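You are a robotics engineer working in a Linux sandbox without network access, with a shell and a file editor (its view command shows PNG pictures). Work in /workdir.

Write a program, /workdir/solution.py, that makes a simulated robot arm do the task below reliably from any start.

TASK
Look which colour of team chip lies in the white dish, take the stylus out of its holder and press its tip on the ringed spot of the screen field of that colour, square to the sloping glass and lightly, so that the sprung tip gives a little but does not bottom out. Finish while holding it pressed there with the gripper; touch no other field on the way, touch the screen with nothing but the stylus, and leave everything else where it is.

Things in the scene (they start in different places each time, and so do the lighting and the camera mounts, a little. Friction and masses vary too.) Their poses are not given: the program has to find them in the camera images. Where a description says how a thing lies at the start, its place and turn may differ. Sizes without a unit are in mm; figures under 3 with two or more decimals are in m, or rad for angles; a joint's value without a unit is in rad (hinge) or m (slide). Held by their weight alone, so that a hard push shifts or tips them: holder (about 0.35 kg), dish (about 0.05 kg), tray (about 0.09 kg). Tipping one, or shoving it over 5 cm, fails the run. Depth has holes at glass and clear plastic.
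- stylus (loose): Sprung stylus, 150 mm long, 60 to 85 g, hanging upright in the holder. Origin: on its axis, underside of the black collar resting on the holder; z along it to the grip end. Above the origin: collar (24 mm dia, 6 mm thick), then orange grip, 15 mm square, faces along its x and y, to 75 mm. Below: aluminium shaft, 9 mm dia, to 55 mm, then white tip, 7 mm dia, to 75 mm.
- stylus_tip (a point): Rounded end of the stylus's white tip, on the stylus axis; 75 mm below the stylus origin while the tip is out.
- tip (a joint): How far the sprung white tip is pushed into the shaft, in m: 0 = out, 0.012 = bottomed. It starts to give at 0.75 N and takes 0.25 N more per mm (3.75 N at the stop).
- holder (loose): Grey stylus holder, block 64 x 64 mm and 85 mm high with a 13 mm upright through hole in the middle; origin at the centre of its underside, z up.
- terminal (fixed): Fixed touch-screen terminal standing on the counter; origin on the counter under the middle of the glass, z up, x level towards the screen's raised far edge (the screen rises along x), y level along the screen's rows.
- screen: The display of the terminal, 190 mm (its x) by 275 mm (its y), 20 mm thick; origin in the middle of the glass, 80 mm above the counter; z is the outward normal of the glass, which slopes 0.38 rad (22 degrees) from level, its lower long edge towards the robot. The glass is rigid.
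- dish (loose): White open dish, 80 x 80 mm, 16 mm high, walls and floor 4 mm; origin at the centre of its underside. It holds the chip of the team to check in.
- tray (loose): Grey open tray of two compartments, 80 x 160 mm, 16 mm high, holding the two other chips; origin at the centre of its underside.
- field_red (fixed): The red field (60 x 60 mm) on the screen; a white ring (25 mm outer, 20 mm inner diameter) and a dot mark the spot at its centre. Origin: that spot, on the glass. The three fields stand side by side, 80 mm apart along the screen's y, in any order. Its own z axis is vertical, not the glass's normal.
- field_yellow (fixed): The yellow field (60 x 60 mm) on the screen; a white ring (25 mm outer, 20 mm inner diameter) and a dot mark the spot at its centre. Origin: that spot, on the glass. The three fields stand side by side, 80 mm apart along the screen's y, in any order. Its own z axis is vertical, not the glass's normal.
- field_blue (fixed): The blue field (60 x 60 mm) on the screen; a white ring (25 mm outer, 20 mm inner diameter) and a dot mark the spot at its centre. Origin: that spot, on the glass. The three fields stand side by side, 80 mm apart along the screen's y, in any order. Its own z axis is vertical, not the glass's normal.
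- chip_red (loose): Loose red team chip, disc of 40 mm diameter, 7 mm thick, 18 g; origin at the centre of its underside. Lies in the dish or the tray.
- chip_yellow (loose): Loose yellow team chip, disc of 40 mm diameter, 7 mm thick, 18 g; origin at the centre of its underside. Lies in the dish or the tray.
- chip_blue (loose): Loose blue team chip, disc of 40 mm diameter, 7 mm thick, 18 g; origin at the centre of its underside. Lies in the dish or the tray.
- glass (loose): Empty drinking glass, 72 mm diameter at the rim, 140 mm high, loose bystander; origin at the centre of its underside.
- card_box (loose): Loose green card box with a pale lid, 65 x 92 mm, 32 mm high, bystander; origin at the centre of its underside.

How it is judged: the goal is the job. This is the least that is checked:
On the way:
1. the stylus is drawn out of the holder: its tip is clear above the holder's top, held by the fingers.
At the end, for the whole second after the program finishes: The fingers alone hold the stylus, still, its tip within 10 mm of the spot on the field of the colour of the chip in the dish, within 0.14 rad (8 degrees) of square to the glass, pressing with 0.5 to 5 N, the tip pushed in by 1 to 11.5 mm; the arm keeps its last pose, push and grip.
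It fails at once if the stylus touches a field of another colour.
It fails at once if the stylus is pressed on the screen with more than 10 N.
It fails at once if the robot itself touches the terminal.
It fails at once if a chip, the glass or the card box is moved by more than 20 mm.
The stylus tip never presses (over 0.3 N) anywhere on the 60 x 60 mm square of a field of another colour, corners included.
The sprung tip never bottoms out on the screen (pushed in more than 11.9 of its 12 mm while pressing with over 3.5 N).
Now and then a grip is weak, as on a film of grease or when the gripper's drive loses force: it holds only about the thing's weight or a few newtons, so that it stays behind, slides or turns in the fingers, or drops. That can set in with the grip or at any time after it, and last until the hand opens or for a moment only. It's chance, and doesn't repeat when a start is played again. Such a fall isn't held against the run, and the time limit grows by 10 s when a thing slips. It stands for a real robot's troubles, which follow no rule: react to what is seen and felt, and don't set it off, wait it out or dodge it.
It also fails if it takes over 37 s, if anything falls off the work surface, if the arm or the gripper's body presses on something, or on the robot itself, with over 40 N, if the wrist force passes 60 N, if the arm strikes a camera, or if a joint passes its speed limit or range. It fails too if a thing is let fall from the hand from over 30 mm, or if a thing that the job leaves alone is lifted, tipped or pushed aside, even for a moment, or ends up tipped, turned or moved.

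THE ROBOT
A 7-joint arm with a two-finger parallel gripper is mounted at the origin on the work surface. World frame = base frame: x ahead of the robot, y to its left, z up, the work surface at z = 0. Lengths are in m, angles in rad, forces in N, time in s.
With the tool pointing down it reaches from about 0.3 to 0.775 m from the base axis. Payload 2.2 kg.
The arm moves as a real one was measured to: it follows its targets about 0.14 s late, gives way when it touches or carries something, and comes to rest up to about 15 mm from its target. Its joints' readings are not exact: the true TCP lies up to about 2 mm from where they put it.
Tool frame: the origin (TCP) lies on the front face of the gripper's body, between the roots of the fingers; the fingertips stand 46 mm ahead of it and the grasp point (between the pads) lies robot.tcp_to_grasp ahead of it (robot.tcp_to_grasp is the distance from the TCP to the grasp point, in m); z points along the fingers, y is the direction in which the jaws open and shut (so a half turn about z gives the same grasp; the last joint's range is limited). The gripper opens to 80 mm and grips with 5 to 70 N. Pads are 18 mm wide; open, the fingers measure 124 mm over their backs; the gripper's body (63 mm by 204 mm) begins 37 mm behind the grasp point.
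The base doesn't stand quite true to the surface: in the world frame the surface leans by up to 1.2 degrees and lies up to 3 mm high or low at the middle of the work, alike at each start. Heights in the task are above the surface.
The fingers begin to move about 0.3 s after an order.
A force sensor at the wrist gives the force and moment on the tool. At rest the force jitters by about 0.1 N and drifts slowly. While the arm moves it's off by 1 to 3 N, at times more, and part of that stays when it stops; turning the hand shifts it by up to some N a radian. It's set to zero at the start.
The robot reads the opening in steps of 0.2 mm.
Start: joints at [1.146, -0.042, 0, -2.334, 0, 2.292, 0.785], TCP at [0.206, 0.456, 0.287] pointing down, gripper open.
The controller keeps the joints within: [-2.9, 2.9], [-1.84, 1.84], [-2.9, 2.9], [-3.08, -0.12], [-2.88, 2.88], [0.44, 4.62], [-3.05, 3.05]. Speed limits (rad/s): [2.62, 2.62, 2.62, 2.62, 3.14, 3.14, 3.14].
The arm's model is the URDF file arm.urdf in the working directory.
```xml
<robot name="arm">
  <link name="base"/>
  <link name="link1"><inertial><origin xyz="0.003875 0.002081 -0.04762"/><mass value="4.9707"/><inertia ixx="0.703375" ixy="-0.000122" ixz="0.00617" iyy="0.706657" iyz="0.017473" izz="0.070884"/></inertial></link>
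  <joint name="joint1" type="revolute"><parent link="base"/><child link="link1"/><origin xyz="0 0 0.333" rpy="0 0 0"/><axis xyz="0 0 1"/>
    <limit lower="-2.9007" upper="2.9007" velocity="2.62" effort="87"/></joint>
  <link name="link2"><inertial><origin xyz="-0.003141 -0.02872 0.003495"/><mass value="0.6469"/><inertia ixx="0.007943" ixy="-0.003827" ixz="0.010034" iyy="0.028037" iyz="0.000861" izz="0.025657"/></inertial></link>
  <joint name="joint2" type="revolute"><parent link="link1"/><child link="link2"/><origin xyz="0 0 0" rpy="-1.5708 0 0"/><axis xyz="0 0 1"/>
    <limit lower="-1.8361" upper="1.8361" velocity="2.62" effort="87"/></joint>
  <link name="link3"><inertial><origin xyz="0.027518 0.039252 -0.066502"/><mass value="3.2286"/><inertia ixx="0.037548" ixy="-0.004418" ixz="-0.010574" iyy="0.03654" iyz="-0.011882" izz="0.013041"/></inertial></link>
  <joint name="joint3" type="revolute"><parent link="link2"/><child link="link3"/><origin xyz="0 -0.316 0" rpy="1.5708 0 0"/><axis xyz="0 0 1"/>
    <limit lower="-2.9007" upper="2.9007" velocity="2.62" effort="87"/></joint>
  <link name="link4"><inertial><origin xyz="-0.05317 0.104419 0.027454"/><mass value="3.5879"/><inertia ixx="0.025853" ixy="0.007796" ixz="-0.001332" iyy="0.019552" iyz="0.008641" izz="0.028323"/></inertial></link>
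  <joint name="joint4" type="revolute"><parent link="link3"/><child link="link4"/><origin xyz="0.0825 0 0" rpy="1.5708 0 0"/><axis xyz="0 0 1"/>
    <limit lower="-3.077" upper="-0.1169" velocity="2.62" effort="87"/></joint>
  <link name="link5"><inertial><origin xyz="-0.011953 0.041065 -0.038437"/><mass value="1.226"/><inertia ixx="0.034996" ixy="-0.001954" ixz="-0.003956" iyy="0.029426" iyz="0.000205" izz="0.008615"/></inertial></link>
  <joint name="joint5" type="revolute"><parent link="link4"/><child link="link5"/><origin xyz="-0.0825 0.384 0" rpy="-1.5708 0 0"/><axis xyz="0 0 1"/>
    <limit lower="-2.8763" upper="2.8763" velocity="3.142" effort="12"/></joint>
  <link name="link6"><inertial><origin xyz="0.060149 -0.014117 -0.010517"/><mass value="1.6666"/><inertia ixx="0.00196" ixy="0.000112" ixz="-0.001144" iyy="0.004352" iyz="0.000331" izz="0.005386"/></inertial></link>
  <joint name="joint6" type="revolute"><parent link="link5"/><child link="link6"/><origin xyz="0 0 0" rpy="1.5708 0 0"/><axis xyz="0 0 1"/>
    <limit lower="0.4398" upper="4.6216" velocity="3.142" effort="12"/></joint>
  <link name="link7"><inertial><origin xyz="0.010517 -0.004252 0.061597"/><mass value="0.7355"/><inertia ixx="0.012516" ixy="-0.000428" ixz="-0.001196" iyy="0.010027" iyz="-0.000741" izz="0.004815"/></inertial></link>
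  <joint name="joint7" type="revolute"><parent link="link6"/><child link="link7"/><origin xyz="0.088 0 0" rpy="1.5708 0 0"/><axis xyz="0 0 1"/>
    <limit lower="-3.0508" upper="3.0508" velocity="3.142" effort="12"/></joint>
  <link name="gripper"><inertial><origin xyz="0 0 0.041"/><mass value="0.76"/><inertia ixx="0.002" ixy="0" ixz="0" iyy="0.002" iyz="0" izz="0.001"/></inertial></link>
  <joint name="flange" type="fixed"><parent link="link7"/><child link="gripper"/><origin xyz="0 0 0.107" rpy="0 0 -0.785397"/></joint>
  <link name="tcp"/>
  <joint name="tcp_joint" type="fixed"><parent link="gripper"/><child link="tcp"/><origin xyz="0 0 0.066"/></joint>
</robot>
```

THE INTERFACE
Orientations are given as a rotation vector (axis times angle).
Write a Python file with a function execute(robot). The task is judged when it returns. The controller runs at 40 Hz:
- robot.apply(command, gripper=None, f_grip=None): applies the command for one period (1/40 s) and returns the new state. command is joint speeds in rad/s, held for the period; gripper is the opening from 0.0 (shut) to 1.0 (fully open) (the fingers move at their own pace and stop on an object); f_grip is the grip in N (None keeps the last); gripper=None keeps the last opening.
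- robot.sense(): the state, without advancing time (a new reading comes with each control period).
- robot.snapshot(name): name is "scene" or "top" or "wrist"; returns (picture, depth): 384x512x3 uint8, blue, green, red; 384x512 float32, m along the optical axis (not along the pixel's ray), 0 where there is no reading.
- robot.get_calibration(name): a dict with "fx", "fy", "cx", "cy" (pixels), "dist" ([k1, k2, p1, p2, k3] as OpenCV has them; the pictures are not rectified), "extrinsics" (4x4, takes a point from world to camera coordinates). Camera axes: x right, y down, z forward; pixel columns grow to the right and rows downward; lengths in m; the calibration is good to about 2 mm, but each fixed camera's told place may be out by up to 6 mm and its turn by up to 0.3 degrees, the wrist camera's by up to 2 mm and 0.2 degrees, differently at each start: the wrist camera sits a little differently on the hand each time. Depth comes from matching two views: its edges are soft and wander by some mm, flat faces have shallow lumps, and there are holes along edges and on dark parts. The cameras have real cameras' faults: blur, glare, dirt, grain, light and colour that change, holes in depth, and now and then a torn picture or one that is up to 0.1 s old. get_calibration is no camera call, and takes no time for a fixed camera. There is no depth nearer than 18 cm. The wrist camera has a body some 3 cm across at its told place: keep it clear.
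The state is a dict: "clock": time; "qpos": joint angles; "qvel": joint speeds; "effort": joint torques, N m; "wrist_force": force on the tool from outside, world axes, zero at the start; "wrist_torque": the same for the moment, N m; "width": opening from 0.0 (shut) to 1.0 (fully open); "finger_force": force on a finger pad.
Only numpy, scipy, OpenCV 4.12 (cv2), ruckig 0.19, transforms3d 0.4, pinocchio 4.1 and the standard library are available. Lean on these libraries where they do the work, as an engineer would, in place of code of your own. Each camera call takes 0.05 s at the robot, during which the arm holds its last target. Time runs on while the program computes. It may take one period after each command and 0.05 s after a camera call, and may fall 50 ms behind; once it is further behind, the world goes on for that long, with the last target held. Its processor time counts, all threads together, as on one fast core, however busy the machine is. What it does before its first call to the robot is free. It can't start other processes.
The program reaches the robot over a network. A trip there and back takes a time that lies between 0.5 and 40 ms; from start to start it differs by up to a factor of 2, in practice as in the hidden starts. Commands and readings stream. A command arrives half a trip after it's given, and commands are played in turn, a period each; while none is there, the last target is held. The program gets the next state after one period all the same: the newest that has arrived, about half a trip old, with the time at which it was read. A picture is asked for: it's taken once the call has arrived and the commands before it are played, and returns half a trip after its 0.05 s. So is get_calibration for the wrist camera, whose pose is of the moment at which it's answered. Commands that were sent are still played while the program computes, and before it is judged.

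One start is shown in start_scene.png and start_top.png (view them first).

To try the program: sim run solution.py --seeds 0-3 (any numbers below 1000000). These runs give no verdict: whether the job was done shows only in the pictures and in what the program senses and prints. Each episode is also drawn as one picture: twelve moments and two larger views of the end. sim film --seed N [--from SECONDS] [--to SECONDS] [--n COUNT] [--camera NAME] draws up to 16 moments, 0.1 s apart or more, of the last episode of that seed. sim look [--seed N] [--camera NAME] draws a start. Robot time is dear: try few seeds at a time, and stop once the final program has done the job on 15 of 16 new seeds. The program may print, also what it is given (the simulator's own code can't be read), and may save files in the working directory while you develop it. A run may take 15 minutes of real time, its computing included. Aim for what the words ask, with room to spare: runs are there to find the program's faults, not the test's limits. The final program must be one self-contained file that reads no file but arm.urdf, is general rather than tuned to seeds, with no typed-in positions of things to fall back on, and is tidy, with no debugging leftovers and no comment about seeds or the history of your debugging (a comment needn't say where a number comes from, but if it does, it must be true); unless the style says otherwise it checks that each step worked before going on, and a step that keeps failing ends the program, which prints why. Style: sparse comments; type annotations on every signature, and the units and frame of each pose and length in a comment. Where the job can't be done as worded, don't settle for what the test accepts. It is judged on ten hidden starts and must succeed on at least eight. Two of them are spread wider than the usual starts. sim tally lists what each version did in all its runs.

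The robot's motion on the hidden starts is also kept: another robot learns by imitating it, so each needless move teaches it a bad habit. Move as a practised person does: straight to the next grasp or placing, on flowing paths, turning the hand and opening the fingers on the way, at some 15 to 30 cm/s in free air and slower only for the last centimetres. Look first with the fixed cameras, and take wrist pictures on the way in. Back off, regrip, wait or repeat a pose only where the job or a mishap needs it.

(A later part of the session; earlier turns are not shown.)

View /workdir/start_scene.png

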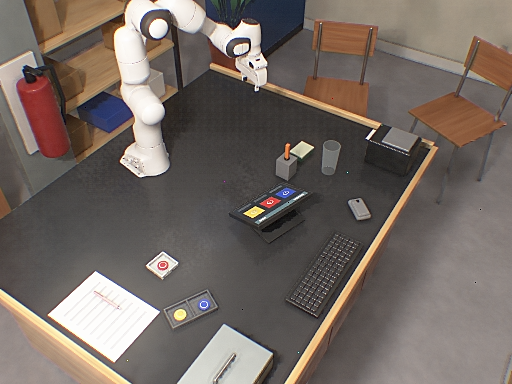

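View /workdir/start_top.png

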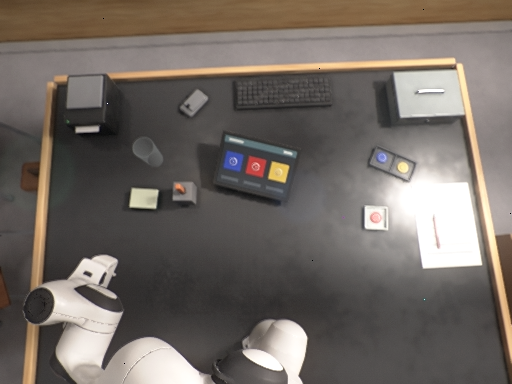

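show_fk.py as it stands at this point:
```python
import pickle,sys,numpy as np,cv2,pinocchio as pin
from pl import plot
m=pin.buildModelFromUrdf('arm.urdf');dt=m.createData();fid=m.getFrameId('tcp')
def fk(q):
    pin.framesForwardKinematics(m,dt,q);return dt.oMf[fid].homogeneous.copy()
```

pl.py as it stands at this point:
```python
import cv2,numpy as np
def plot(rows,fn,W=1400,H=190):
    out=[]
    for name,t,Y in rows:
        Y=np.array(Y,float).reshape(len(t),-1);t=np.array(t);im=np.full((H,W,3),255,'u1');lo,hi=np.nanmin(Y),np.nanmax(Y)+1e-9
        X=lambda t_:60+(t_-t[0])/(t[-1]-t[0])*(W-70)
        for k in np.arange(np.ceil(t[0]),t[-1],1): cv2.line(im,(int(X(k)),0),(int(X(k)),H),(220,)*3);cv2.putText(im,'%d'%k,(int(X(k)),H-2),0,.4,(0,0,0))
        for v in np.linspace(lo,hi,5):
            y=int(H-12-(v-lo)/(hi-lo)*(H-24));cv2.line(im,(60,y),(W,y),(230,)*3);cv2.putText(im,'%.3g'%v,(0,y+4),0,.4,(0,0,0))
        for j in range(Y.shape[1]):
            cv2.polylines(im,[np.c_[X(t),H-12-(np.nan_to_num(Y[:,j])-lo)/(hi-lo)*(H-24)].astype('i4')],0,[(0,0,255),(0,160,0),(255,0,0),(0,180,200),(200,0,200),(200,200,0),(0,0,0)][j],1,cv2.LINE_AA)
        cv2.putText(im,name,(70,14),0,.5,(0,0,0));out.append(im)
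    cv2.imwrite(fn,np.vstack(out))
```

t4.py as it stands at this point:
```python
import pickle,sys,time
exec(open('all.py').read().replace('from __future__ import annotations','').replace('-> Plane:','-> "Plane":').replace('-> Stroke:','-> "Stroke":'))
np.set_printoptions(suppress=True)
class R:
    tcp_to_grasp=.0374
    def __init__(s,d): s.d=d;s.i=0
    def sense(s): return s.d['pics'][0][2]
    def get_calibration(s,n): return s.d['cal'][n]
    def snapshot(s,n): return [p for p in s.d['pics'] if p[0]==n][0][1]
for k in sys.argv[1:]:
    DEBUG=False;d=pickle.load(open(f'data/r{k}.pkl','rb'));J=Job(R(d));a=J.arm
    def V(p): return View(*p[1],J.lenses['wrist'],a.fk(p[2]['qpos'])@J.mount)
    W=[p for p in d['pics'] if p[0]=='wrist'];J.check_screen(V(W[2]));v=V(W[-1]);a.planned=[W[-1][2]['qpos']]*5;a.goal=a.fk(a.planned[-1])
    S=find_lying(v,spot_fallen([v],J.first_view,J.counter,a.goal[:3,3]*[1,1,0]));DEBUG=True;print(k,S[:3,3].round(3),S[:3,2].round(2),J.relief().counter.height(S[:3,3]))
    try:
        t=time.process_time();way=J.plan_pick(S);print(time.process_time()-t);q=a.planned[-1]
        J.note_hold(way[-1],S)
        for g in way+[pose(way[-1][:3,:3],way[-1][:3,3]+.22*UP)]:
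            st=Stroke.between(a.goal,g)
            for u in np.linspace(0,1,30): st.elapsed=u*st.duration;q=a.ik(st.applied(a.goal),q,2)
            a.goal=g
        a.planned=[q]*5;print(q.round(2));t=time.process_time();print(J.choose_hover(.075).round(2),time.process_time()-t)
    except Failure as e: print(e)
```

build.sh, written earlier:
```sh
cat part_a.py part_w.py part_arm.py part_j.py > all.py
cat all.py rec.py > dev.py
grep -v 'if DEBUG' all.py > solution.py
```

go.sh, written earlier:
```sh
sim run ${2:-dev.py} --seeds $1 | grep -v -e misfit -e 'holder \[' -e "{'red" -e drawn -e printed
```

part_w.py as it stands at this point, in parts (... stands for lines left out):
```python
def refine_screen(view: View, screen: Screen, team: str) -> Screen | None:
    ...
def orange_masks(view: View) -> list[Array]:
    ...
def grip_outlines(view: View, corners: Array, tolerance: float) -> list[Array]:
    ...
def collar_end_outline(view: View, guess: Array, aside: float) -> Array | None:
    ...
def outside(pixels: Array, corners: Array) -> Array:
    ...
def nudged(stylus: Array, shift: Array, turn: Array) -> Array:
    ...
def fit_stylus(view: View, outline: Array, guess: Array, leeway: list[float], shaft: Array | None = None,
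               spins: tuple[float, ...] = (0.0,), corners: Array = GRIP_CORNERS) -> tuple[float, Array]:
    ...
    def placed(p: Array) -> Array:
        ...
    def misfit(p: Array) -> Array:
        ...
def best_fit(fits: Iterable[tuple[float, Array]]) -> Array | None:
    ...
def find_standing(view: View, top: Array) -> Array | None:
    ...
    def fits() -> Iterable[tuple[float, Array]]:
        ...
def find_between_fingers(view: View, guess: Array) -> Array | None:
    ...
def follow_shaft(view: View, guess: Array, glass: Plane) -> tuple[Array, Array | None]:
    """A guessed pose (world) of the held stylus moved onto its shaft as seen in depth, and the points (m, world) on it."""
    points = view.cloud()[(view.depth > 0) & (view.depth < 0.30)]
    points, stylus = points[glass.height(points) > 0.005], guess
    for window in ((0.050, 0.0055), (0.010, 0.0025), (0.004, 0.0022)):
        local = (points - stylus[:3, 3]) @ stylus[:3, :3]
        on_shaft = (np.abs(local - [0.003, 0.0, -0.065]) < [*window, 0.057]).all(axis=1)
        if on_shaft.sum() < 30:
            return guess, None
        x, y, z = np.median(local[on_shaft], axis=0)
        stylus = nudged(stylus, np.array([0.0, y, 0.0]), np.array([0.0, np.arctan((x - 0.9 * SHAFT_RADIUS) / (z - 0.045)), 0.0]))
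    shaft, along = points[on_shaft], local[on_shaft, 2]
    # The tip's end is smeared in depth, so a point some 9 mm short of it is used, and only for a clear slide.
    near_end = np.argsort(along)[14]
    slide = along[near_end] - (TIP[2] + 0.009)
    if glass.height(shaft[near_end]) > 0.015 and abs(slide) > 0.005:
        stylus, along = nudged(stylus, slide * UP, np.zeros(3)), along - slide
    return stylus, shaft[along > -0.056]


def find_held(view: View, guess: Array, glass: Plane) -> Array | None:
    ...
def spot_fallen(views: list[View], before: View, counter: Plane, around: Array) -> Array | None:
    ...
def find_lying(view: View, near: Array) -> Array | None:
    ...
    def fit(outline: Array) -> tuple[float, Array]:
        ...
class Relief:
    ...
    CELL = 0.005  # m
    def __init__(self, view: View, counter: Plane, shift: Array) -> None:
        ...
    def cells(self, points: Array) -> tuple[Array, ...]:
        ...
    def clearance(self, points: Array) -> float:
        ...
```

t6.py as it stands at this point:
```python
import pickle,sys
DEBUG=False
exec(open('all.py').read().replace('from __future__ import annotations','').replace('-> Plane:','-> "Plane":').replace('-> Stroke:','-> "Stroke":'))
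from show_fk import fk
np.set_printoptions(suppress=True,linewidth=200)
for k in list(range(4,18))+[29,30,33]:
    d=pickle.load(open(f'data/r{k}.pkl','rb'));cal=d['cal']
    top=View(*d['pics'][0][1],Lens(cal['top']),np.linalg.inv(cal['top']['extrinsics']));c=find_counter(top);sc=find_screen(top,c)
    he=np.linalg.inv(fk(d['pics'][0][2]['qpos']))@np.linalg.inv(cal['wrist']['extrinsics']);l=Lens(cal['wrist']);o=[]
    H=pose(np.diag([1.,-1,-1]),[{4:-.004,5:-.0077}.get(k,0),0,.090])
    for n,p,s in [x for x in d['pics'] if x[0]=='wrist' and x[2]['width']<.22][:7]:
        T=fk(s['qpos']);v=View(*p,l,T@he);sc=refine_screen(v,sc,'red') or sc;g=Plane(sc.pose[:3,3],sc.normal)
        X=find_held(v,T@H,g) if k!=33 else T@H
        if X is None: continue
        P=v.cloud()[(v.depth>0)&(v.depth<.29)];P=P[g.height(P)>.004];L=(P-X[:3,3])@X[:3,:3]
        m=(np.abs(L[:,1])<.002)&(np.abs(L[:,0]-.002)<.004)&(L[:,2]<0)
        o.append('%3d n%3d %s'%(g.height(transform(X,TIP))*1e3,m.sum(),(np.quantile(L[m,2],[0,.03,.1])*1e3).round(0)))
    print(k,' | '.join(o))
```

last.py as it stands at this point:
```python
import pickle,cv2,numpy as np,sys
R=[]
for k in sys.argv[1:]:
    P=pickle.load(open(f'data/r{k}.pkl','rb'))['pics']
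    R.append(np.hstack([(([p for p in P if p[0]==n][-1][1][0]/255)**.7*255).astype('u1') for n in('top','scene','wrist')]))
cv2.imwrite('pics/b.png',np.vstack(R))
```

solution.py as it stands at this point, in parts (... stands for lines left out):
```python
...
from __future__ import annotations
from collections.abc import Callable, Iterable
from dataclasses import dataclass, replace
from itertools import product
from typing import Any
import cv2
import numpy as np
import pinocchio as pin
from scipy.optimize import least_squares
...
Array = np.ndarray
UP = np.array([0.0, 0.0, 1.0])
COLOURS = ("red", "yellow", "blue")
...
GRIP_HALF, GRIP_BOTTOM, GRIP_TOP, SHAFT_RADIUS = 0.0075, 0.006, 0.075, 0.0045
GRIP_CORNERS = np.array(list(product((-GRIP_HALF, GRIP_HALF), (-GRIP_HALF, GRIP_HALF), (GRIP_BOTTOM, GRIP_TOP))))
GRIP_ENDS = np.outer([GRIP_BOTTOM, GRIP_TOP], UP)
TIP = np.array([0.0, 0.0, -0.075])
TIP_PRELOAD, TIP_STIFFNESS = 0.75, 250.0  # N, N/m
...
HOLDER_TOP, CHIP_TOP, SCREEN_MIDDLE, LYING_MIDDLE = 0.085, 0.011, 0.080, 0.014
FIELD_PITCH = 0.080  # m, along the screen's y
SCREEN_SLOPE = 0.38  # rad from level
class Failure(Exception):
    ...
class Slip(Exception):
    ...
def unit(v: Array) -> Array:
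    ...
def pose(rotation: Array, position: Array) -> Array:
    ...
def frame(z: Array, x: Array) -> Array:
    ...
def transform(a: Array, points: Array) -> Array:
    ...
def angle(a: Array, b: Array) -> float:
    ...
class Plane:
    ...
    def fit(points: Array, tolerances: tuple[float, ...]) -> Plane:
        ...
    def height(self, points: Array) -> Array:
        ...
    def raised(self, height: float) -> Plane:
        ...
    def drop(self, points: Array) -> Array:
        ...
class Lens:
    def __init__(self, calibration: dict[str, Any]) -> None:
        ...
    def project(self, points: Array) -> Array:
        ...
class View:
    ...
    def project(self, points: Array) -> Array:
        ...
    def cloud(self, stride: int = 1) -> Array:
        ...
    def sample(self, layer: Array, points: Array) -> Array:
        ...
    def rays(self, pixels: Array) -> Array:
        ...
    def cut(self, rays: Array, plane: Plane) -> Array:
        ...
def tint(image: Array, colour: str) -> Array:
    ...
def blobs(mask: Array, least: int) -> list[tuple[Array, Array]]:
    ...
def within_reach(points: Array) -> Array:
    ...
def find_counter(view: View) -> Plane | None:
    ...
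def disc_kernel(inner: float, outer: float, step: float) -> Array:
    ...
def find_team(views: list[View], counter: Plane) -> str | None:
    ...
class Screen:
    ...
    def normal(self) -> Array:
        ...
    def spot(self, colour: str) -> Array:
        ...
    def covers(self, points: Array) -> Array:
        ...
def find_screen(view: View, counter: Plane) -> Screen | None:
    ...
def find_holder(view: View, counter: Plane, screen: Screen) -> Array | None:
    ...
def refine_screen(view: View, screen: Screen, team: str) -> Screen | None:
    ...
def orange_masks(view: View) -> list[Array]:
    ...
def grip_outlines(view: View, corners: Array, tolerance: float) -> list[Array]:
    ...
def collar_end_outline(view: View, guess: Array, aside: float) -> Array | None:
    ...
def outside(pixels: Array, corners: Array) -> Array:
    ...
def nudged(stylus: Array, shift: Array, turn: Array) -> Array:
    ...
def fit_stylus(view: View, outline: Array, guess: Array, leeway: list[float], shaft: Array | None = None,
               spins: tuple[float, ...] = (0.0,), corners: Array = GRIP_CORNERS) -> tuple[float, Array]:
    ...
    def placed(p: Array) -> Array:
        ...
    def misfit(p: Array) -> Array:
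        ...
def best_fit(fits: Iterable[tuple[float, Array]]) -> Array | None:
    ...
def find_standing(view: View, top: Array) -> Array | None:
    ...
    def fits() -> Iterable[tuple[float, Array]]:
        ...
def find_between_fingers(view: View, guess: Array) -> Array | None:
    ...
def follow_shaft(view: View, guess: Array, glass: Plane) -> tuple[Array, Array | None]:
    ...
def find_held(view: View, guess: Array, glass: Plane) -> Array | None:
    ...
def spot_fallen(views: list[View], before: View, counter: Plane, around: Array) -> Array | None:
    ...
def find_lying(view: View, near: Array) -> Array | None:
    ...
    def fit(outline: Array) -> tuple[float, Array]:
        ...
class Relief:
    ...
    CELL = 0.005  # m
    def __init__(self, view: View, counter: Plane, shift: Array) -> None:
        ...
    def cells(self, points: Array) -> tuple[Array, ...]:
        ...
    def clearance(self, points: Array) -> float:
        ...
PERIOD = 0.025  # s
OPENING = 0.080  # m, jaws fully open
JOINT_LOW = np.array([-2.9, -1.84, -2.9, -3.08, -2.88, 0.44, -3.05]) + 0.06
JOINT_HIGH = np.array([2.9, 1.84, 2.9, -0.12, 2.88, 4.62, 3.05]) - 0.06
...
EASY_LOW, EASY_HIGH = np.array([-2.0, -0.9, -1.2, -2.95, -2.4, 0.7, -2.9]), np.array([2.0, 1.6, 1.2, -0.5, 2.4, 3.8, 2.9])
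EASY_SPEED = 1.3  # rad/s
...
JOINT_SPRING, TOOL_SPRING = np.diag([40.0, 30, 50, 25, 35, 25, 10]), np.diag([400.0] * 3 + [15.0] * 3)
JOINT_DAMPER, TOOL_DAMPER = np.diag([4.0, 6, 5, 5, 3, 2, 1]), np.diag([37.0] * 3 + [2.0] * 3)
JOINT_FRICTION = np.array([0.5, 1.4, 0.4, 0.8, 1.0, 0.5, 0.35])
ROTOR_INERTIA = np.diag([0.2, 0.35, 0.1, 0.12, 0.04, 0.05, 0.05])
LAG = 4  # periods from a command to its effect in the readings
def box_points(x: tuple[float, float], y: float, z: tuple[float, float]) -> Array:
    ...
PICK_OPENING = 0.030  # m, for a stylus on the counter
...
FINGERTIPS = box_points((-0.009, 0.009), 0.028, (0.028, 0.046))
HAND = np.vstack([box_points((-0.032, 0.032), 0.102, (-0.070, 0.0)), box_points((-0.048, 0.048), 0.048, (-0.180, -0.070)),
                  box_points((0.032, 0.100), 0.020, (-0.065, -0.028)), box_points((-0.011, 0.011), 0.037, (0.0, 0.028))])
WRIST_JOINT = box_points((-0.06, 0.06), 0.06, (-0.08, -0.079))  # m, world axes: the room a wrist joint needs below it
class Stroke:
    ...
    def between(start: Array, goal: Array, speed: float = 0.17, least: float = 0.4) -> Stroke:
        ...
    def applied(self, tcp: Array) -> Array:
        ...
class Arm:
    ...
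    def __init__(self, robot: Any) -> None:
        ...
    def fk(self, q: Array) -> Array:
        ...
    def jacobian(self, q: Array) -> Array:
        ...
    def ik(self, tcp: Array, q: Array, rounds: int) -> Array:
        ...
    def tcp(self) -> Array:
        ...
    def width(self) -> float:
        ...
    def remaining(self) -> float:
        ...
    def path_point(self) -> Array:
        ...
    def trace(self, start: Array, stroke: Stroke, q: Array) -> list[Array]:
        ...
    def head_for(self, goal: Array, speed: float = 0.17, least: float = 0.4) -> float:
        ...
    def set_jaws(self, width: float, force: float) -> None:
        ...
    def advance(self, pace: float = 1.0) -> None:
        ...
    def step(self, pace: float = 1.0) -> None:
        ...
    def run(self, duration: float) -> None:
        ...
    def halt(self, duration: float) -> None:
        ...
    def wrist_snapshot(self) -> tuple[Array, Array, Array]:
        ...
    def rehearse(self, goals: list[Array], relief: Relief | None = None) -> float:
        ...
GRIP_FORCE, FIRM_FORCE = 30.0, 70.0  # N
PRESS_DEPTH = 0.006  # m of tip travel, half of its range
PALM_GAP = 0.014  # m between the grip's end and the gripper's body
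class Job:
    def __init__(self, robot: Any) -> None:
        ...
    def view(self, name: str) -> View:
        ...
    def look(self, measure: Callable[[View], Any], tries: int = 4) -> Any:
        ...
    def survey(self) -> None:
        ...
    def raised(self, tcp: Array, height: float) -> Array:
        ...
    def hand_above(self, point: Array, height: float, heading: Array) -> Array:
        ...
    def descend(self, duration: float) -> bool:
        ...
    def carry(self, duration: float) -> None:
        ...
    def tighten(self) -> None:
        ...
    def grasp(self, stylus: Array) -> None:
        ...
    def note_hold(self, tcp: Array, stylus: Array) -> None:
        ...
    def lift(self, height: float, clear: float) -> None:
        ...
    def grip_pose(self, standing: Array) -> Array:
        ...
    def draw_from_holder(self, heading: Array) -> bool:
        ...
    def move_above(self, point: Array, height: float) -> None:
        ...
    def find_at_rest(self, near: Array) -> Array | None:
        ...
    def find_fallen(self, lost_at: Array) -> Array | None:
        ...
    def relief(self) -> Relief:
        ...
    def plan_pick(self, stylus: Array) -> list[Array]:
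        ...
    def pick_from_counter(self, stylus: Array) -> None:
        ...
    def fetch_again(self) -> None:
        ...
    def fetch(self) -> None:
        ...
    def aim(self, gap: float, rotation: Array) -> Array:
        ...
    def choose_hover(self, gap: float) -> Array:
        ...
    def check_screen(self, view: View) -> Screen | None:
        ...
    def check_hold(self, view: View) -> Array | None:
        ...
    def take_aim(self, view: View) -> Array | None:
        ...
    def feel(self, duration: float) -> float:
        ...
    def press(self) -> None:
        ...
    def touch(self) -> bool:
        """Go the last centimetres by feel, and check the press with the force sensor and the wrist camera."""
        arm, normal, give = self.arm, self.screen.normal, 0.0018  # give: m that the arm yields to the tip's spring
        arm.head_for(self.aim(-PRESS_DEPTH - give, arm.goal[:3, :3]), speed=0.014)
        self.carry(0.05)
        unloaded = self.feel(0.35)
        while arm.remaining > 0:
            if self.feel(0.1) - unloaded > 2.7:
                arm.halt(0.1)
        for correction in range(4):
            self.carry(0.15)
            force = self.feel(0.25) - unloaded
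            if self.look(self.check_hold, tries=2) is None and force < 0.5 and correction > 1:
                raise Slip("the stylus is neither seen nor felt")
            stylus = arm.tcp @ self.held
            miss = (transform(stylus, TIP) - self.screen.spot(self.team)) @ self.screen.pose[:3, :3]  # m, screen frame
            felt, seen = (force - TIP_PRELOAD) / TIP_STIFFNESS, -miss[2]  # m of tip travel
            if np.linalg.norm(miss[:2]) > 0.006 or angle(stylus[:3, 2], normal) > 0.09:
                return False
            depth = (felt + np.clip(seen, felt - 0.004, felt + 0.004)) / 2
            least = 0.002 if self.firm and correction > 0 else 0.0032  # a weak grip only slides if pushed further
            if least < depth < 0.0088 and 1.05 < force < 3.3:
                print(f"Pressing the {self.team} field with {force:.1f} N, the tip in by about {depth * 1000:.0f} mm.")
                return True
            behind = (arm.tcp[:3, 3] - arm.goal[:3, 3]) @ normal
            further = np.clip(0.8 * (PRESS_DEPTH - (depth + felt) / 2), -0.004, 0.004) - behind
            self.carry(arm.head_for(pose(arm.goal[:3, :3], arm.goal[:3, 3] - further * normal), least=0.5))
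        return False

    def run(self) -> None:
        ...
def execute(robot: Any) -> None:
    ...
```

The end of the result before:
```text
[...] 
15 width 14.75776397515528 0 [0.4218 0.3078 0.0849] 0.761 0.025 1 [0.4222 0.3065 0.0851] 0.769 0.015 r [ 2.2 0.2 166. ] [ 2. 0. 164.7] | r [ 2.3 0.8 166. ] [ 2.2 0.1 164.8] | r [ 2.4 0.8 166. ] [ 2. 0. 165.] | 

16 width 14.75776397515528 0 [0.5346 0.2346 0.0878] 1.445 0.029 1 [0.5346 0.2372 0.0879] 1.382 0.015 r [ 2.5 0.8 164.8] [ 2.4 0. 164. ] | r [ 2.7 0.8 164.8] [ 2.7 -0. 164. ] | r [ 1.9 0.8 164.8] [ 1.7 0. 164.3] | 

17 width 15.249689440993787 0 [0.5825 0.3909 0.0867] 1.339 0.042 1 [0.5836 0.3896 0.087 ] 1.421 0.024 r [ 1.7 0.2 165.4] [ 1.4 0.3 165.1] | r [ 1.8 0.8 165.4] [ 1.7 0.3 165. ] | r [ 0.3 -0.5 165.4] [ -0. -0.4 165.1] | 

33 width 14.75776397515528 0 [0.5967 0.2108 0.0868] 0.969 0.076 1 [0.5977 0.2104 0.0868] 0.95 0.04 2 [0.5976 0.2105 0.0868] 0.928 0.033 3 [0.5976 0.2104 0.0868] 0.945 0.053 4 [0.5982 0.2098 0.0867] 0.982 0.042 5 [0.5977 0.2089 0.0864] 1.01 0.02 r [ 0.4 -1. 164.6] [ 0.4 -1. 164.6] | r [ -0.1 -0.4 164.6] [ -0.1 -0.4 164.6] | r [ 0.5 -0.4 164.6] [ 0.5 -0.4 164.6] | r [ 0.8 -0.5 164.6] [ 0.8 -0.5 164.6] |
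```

```bash
cd /workdir; python3 - <<'E'
w=open('part_w.py').read()
w=w.replace("""    # The tip's end is smeared in depth, so a point some 9 mm short of it is used, and only for a clear slide.
""","""    # Depth smears the tip's end and holes can hide it: use a point some 9 mm short of it, and only a clear slide outwards.
""").replace("and abs(slide) > 0.005:","and slide < -0.005:")
open('part_w.py','w').write(w)
t=open('t6.py').read()
t=t[:t.index("    for n,p,s in")]+'''    for n,p,s in [x for x in d['pics'] if x[0]=='wrist' and x[2]['width']<.22][:1]:
        T=fk(s['qpos']);v=View(*p,l,T@he);sc=refine_screen(v,sc,'red') or sc;g=Plane(sc.pose[:3,3],sc.normal)
        X0=find_held(v,T@H,g)
        for dz,th in((.005,0),(.01,0),(.02,0),(.03,0),(0,.12),(0,-.12),(0,.3),(0,-.3),(.015,.15),(-.005,0)):
            X=find_held(v,nudged(X0,dz*UP,np.array([0,th,0])),g)
            o.append('None' if X is None else '%.1f/%.0f'%(np.linalg.norm(transform(X,TIP)-transform(X0,TIP))*1e3,angle(X[:3,2],X0[:3,2])*1e3))
    print(k,' '.join('%8s'%x for x in o))
'''
open('t7.py','w').write(t)
E
sh build.sh; OMP_NUM_THREADS=1 python3 t7.py; sh go.sh 102
```

```text
4    0.4/6    0.4/4    0.3/4    0.3/4    0.6/1    0.6/1    0.6/1    0.6/0    0.4/4    0.5/1
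5    0.2/4    0.1/2    0.1/2    0.1/2    0.2/3    0.2/3    0.2/3    0.2/3    0.1/2    0.1/0
6    0.1/1    0.1/1    0.1/2    0.2/2    0.1/1    0.1/1    0.1/1    0.1/1    0.1/1    0.2/2
7    0.3/4    0.3/4    0.3/4    0.3/4    0.3/3    0.3/3    0.3/3    0.3/3    0.3/4    0.3/3
8    0.1/2    0.1/2    0.1/2    0.2/2    0.1/2    0.1/2    0.1/2    0.1/2    0.1/2    0.2/3
9    0.3/3    0.3/4    0.3/2    0.3/2    0.5/2    0.2/3    0.5/2    0.3/2    0.3/2    0.3/5
10    0.4/3    0.4/3    0.4/3    0.4/4    0.4/3    0.4/3    0.4/3    0.2/2    0.4/3    0.4/4
11    0.1/1    0.0/0    0.0/0    0.0/0    0.2/2    0.2/2    0.2/2    0.2/2    0.0/0    0.2/3
12    3.0/7    0.2/2    0.2/2    0.2/2    0.1/1    0.1/1    0.1/1    0.1/1    0.2/2    0.2/0
13    0.4/3    0.4/2    0.4/2    0.3/2    0.4/4    0.4/4    0.4/4    0.5/4    0.4/2    0.3/2
14    0.4/6    0.5/6    0.5/6    0.5/6    0.5/4    0.5/4    0.5/4    0.5/4    0.5/6    0.4/6
15    0.3/4    0.3/4    0.4/4    0.4/4    0.4/3    0.4/3    0.4/3    0.4/3    0.4/4    0.4/4
16    0.3/3    0.3/4    0.3/4    0.3/4    0.3/3    0.3/3    0.3/3    0.3/3    0.3/4    0.3/5
17    0.1/0    0.1/1    0.1/0    0.1/0    0.1/1    0.1/1    0.1/1    0.1/1    0.1/1    0.3/3
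29    0.4/1    0.3/3    0.3/4    0.3/4    0.3/2    0.3/2    0.3/2    0.3/2    0.3/4    0.4/2
30    0.3/2    0.1/2    0.2/2    0.2/2    0.3/1    0.3/1    0.3/1    0.3/1    0.1/2    0.2/2
33    5.0/0    1.2/0    1.2/0    1.2/0    0.0/0    0.0/0    0.0/0    0.0/0    1.2/0    5.0/0
seed 102: ran (11.52 s, 0.16 s of it while the program computed)
  peaks (forces smoothed over 0.04 s; joint_speed as a share of its limit): {'wrist_N': 2.81, 'joint_speed': 0.32}
    The yellow chip lies in the dish.
      fit [  -3.2    5.  -314.6] px 0.57 err 5.39 shaft 0
      fit [   0.1   -0.1 -325.6] px -0.5 err 0.34 shaft 0
      fit [-2.3 -0.9  2.7] px -1.78 err 0.41 shaft 0
    rings [0.04, 0.73, 0.0] [-5 -5] tilt 0.002 dz -0.0015
      fit [ 0.2 -2.8  5.5 -4.7 -6.5] px 0.19 err 4.07 shaft 38
      held tip [  2.6   0.2 164.5] was [  0.4   0.  164.5] [-0.02  0.   -1.  ]
    rings [0.0, 0.72, 0.0] [0 0] tilt 0.001 dz 0.0003
      fit [ -1.    0.4  -1.2 -11.6  17.4] px -2.78 err 3.73 shaft 30
      held tip [  2.9   0.2 164.5] was [  2.6   0.2 164.5] [-0.022 -0.    -1.   ]
    At 7.8 s the grip gives way; gripping harder.
      fit [ -1.1   0.   -1.2 -10.9  -8. ] px -2.53 err 7.02 shaft 33
      held tip [  3.9  -0.5 164.5] was [  2.9   0.2 164.5] [-0.03 -0.   -1.  ]
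    9.26 force 3.72 felt 11.9 seen 4.2 miss [-0.4  1.7] tilt 0.010
      fit [-0.7  0.2 -0.5 -6.2 -5.3] px -2.21 err 4.58 shaft 33
      held tip [  4.   -0.5 164.5] was [  3.9  -0.5 164.5] [-0.031  0.    -1.   ]
    10.22 force 2.92 felt 8.7 seen 1.5 miss [0.2 1.1] tilt 0.009
    Pressing the yellow field with 2.9 N, the tip in by about 7 mm.
    REC 34
1 run
```

```bash
cd /workdir; cat > v5.py <<'E'
import pickle,sys,numpy as np
from show_fk import fk
from pl import plot
rows=[]
for k in sys.argv[1:]:
    L=pickle.load(open(f'data/r{k}.pkl','rb'))['log'];L=[l for l in L if l['clock']>L[-1]['clock']-(3.3 if k=='34' else 2.3)];g=lambda n:np.array([l[n] for l in L]);T=np.array([fk(q) for q in g('qpos')]);z=T[-1,:3,2]
    F=-g('wrist_force')@z;rows+=[('F, depth/4, finger/20 '+k,g('clock'),np.c_[F-F[:20].mean(),np.clip((T[:,:3,3]-T[-1,:3,3])@z*250,-5,5),g('finger_force')/20])]
plot(rows,'pics/a.png',H=240)
E
python3 v5.py 34 29 30 10 14 15
```

View /workdir/pics/a.png

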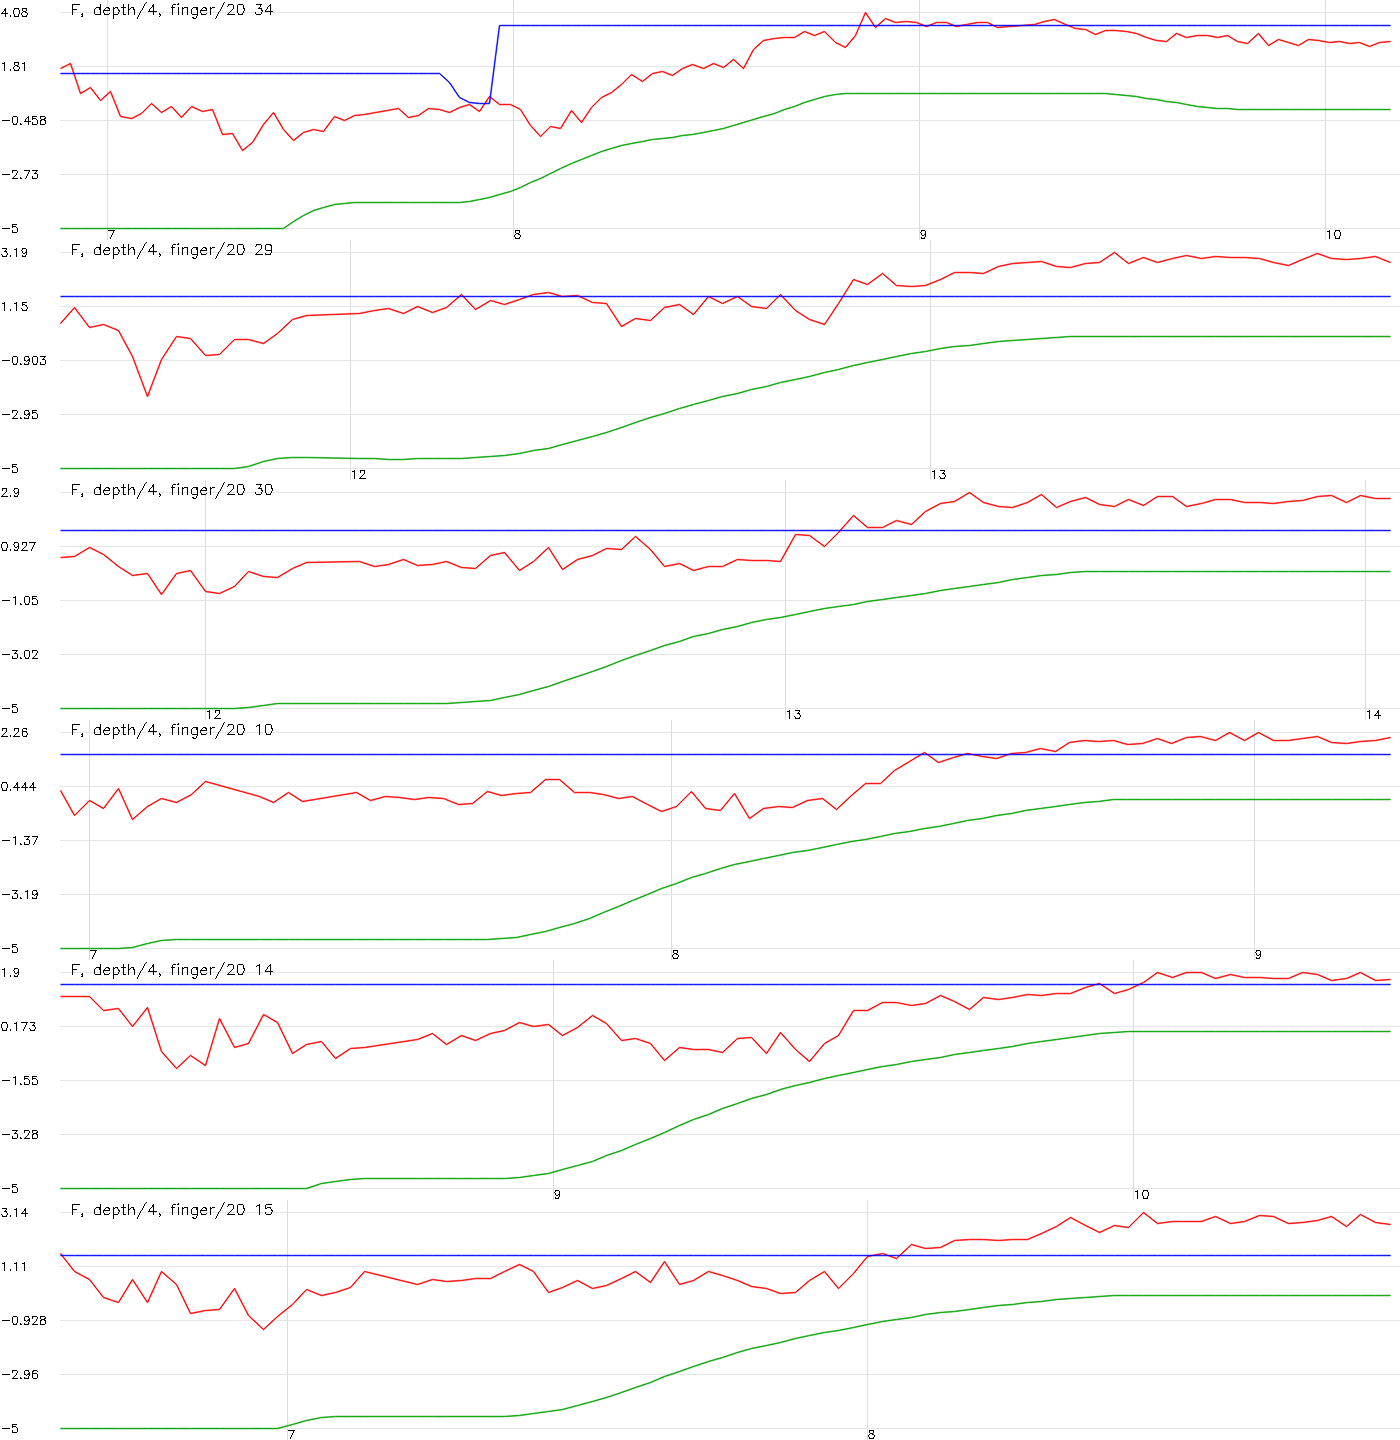

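```bash
cd /workdir; python3 - <<'E'
j=open('part_j.py').read()
j=j.replace("""        while arm.remaining > 0:
            if self.feel(0.1) - unloaded > 2.7:
                arm.halt(0.1)
""","""        force = 0.0
        while arm.remaining > 0:
            force += 0.4 * (self.feel(PERIOD) - unloaded - force)
            to_go = max((arm.tcp[:3, 3] - arm.goal[:3, 3]) @ normal - give, 0.0)
            if force > 1.3 and (force - TIP_PRELOAD) / TIP_STIFFNESS + to_go > 0.009:
                arm.halt(0.1)
""")
open('part_j.py','w').write(j)
E
sh build.sh; awk 'length>130' solution.py; md5sum solution.py; sim run solution.py --seeds 200-207 | grep -v -e drawn -e printed
```

```text
d5f65a121148e71073d698013b669f42  solution.py
seed 200: ran (9.91 s, 0.13 s of it while the program computed)
  peaks (forces smoothed over 0.04 s; joint_speed as a share of its limit): {'wrist_N': 2.87, 'joint_speed': 0.24}
    The blue chip lies in the dish.
    Pressing the blue field with 2.1 N, the tip in by about 5 mm.
seed 201: ran (12.02 s, 0.26 s of it while the program computed)
  peaks (forces smoothed over 0.04 s; joint_speed as a share of its limit): {'wrist_N': 1.95, 'joint_speed': 0.38}
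    The red chip lies in the dish.
    Pressing the red field with 1.9 N, the tip in by about 5 mm.
seed 202: ran (10.17 s, 0.07 s of it while the program computed)
  peaks (forces smoothed over 0.04 s; joint_speed as a share of its limit): {'wrist_N': 2.03, 'joint_speed': 0.29}
    The red chip lies in the dish.
    Pressing the red field with 2.1 N, the tip in by about 6 mm.
seed 203: ran (10.58 s, 0.16 s of it while the program computed)
  peaks (forces smoothed over 0.04 s; joint_speed as a share of its limit): {'wrist_N': 2.11, 'joint_speed': 0.42}
    The blue chip lies in the dish.
    Pressing the blue field with 1.9 N, the tip in by about 5 mm.
seed 204: ran (9.91 s, 0.07 s of it while the program computed)
  peaks (forces smoothed over 0.04 s; joint_speed as a share of its limit): {'wrist_N': 2.13, 'joint_speed': 0.25}
    The red chip lies in the dish.
    Pressing the red field with 1.8 N, the tip in by about 5 mm.
seed 205: ran (11.43 s, 0.11 s of it while the program computed)
  peaks (forces smoothed over 0.04 s; joint_speed as a share of its limit): {'wrist_N': 2.14, 'joint_speed': 0.24}
    The blue chip lies in the dish.
    Pressing the blue field with 1.9 N, the tip in by about 5 mm.
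seed 206: ran (10.73 s, 0.1 s of it while the program computed)
  peaks (forces smoothed over 0.04 s; joint_speed as a share of its limit): {'wrist_N': 2.18, 'joint_speed': 0.27}
    The red chip lies in the dish.
    Pressing the red field with 2.3 N, the tip in by about 5 mm.
seed 207: ran (9.56 s, 0.12 s of it while the program computed)
  peaks (forces smoothed over 0.04 s; joint_speed as a share of its limit): {'wrist_N': 2.11, 'joint_speed': 0.36}
    The blue chip lies in the dish.
    Pressing the blue field with 2.5 N, the tip in by about 7 mm.
8 run
```

```bash
cd /workdir; sim run solution.py --seeds 208-215 | grep -v -e drawn -e printed; cat > ends.py <<'E'
import cv2,glob,os,sys,numpy as np
T=[]
for s in range(int(sys.argv[1]),int(sys.argv[2])+1):
    f=cv2.imread(max(glob.glob(f'pics/film*_{s}.png'),key=os.path.getmtime))[675:]
    T.append(cv2.putText(np.hstack([f[110:370,220:380],f[70:330,720:1080]]),str(s),(3,16),0,.55,(0,255,0),2))
cv2.imwrite('pics/b.png',np.vstack([np.hstack(T[i:i+4]) for i in range(0,len(T),4)]))
E
python3 ends.py 200 215
```

View /workdir/pics/b.png

```text
seed 208: ran (10.28 s, 0.07 s of it while the program computed)
  peaks (forces smoothed over 0.04 s; joint_speed as a share of its limit): {'wrist_N': 2.21, 'joint_speed': 0.27}
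    The red chip lies in the dish.
    At 5.4 s the grip gives way; gripping harder.
    Pressing the red field with 2.3 N, the tip in by about 6 mm.
seed 209: ran (10.25 s, 0.08 s of it while the program computed)
  peaks (forces smoothed over 0.04 s; joint_speed as a share of its limit): {'wrist_N': 2.09, 'joint_speed': 0.2}
    The yellow chip lies in the dish.
    Pressing the yellow field with 2.2 N, the tip in by about 6 mm.
seed 210: ran (15.16 s, 0.07 s of it while the program computed)
  peaks (forces smoothed over 0.04 s; joint_speed as a share of its limit): {'wrist_N': 2.21, 'joint_speed': 0.29}
    The yellow chip lies in the dish.
    At 4.6 s the grip gives way; gripping harder.
    At 5.0 s the stylus slipped out of the fingers.
    At 10.3 s the grip gives way; gripping harder.
    Pressing the yellow field with 1.8 N, the tip in by about 3 mm.
seed 211: ran (10.77 s, 0.12 s of it while the program computed)
  peaks (forces smoothed over 0.04 s; joint_speed as a share of its limit): {'wrist_N': 1.96, 'joint_speed': 0.45}
    The blue chip lies in the dish.
    Pressing the blue field with 2.3 N, the tip in by about 6 mm.
seed 212: ran (11.37 s, 0.07 s of it while the program computed)
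  peaks (forces smoothed over 0.04 s; joint_speed as a share of its limit): {'wrist_N': 1.98, 'joint_speed': 0.34}
    The blue chip lies in the dish.
    Pressing the blue field with 2.1 N, the tip in by about 6 mm.
seed 213: ran (10.91 s, 0.07 s of it while the program computed)
  peaks (forces smoothed over 0.04 s; joint_speed as a share of its limit): {'wrist_N': 2.15, 'joint_speed': 0.29}
    The blue chip lies in the dish.
    Pressing the blue field with 2.3 N, the tip in by about 6 mm.
seed 214: ran (10.57 s, 0.06 s of it while the program computed)
  peaks (forces smoothed over 0.04 s; joint_speed as a share of its limit): {'wrist_N': 2.04, 'joint_speed': 0.45}
    The yellow chip lies in the dish.
    Pressing the yellow field with 1.9 N, the tip in by about 5 mm.
seed 215: ran (11.61 s, 0.06 s of it while the program computed)
  peaks (forces smoothed over 0.04 s; joint_speed as a share of its limit): {'wrist_N': 2.31, 'joint_speed': 0.41}
    The yellow chip lies in the dish.
    Pressing the yellow field with 1.6 N, the tip in by about 5 mm.
8 run
```

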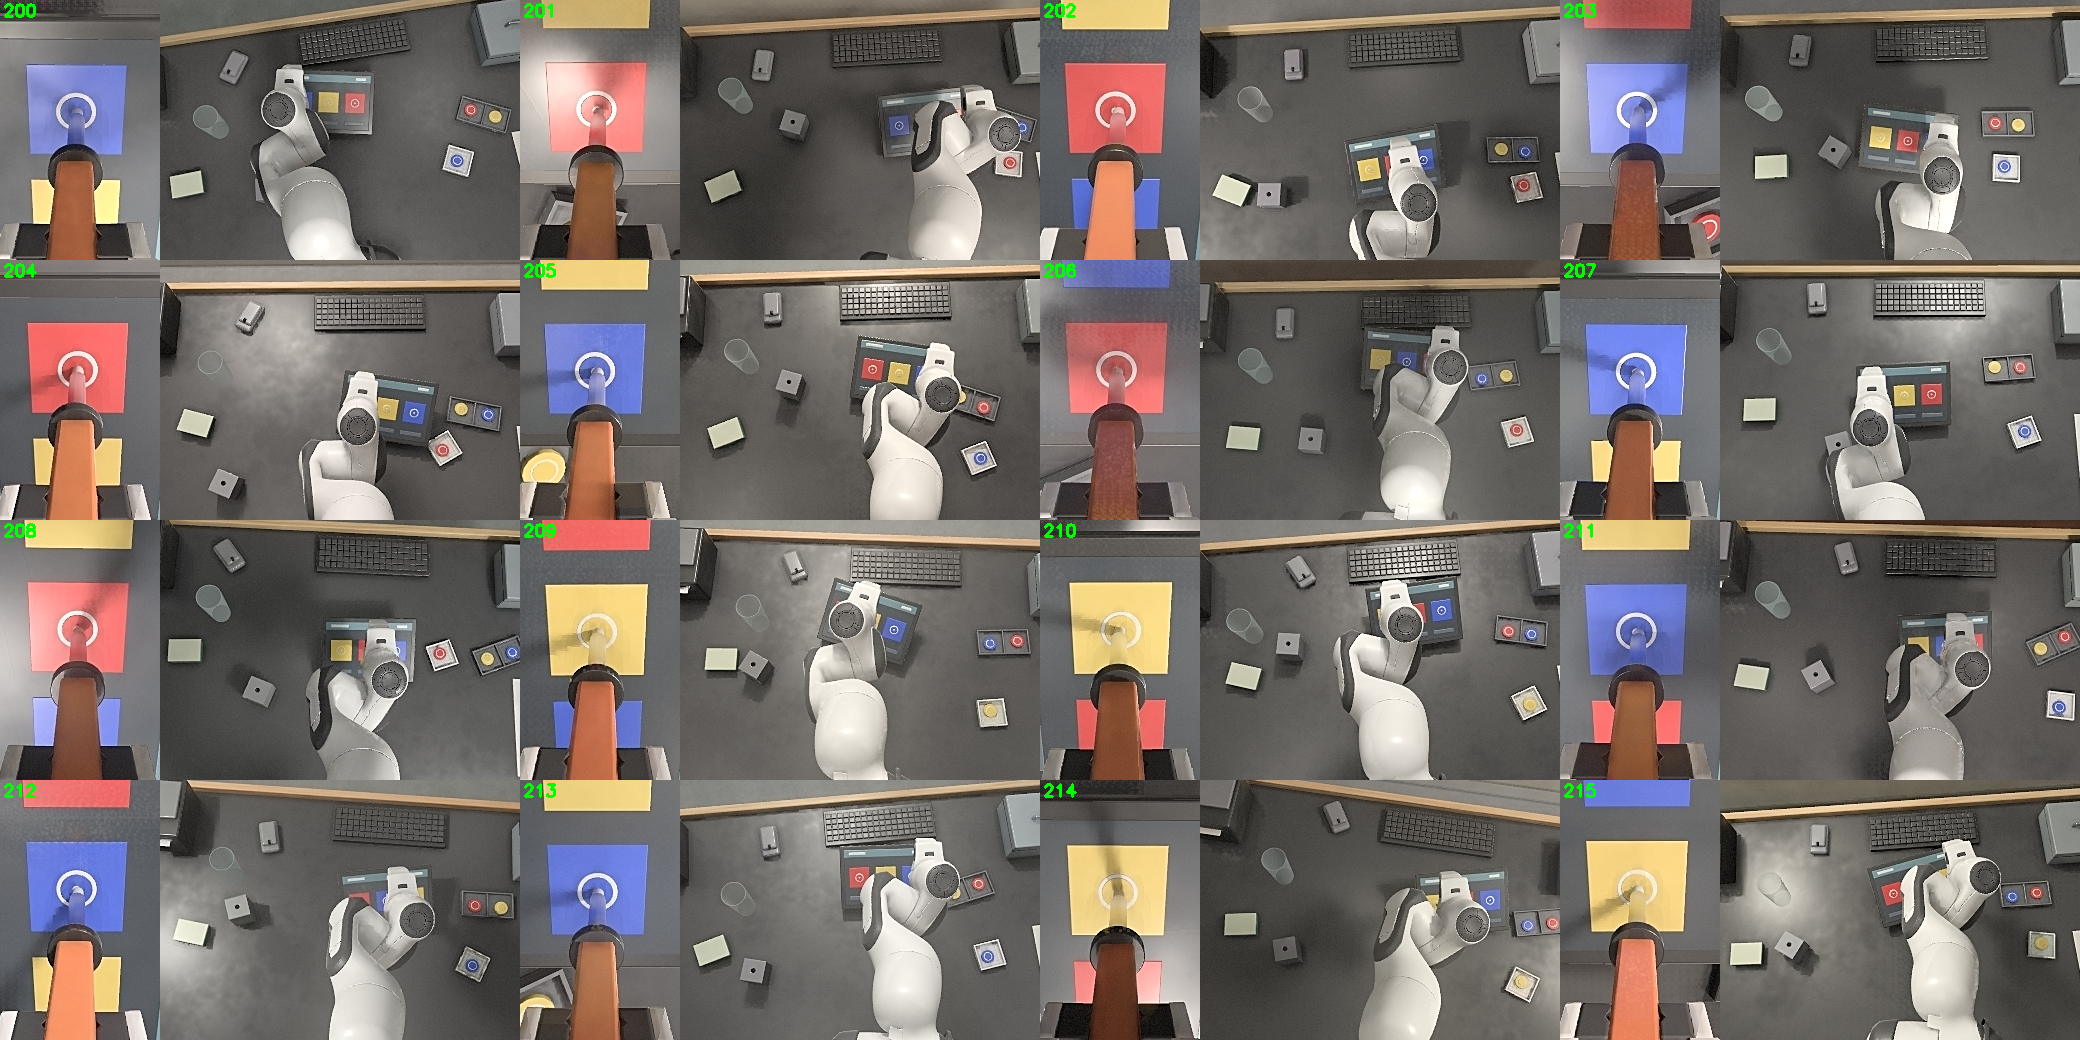

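```bash
cd /workdir; OMP_NUM_THREADS=1 python3 t4.py 24 21 | grep -e lying -e Error -e fallen; cat > t8.py <<'E'
import pickle,numpy as np
from solution import *
from show_fk import fk
np.set_printoptions(suppress=True)
for k,tip,sl in((20,[.0757,0,.124],.82),(32,[.0802,0,.1204],.786),(31,[.106,0,.084],.4)):
    d=pickle.load(open(f'data/r{k}.pkl','rb'));cal=d['cal'];top=View(*d['pics'][0][1],Lens(cal['top']),np.linalg.inv(cal['top']['extrinsics']));c=find_counter(top);sc=find_screen(top,c)
    he=np.linalg.inv(fk(d['pics'][0][2]['qpos']))@np.linalg.inv(cal['wrist']['extrinsics']);l=Lens(cal['wrist'])
    R=frame(-np.array([np.cos(sl),0,np.sin(sl)]),np.array([1.,0,-1]));H=pose(R,np.array(tip)-R@TIP)
    for n,p,s in d['pics'][-3:]:
        T=fk(s['qpos']);X=find_held(View(*p,l,T@he),T@H,Plane(sc.pose[:3,3],sc.normal));print(k,None if X is None else ((transform(np.linalg.inv(T)@X,TIP)-tip)*1e3).round(1))
E
python3 t8.py; grep -n -i -e debug -e seed -e pickle -e 'open(' solution.py; python3 - <<'E'
import ast,re
s=open('solution.py').read();t=ast.parse(s)
for n in ast.walk(t):
    if isinstance(n,ast.FunctionDef):
        if n.returns is None or any(a.annotation is None and a.arg!='self' for a in n.args.args): print('unannotated',n.name)
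        if len(re.findall(r'\b'+n.name+r'\b',s))<2 and n.name!='execute': print('unused',n.name)
for c in set(re.findall(r'\b[A-Z_]{3,}\b',s)):
    if len(re.findall(r'\b'+c+r'\b',s))<2 and '.'+c not in s: print('once',c)
E
md5sum solution.py; wc -l solution.py; sim tally | tail -8
```

```text
lying grasp 0.4 -0.15 0.04 0.0 0.0063542477693455356
lying grasp 0.2 -0.3 0.04 0.0 0.005878807093739794
20 [-1.1  0.7 -1.2]
20 [-1.4  0.3 -1.5]
20 None
32 [ 0.5 -0.4  0.5]
32 [ 0.6 -0.4  0.6]
32 [ 0.6 -0.4  0.6]
31 None
31 None
31 None
d5f65a121148e71073d698013b669f42  solution.py
1102 solution.py
version 11, dev_inj.py: 2 runs, on seeds 41-42; peak wrist force 50 N, highest fall 127 mm, largest shift of a thing to be left alone 0 mm
version 12, dev_inj.py: 2 runs, on seeds 44-45; peak wrist force 9 N, highest fall 60 mm, largest shift of a thing to be left alone 0 mm
version 13, dev_inj.py: 2 runs, on seeds 44-45; peak wrist force 2 N, highest fall 79 mm, largest shift of a thing to be left alone 0 mm
version 14, dev_inj.py: 2 runs, on seeds 46-47; peak wrist force 4 N, highest fall 75 mm, largest shift of a thing to be left alone 0 mm
version 15, solution.py: 8 runs, on seeds 100-107; peak wrist force 2 N, highest fall 53 mm, largest shift of a thing to be left alone 0 mm
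version 16, dev.py: 1 runs, on seeds 102; peak wrist force 15 N, highest fall 0 mm, largest shift of a thing to be left alone 0 mm
version 17, dev.py: 1 runs, on seeds 102; peak wrist force 3 N, highest fall 0 mm, largest shift of a thing to be left alone 0 mm
version 18, solution.py as it stands: 16 runs, on seeds 200-215; peak wrist force 3 N, highest fall 0 mm, largest shift of a thing to be left alone 0 mm
```

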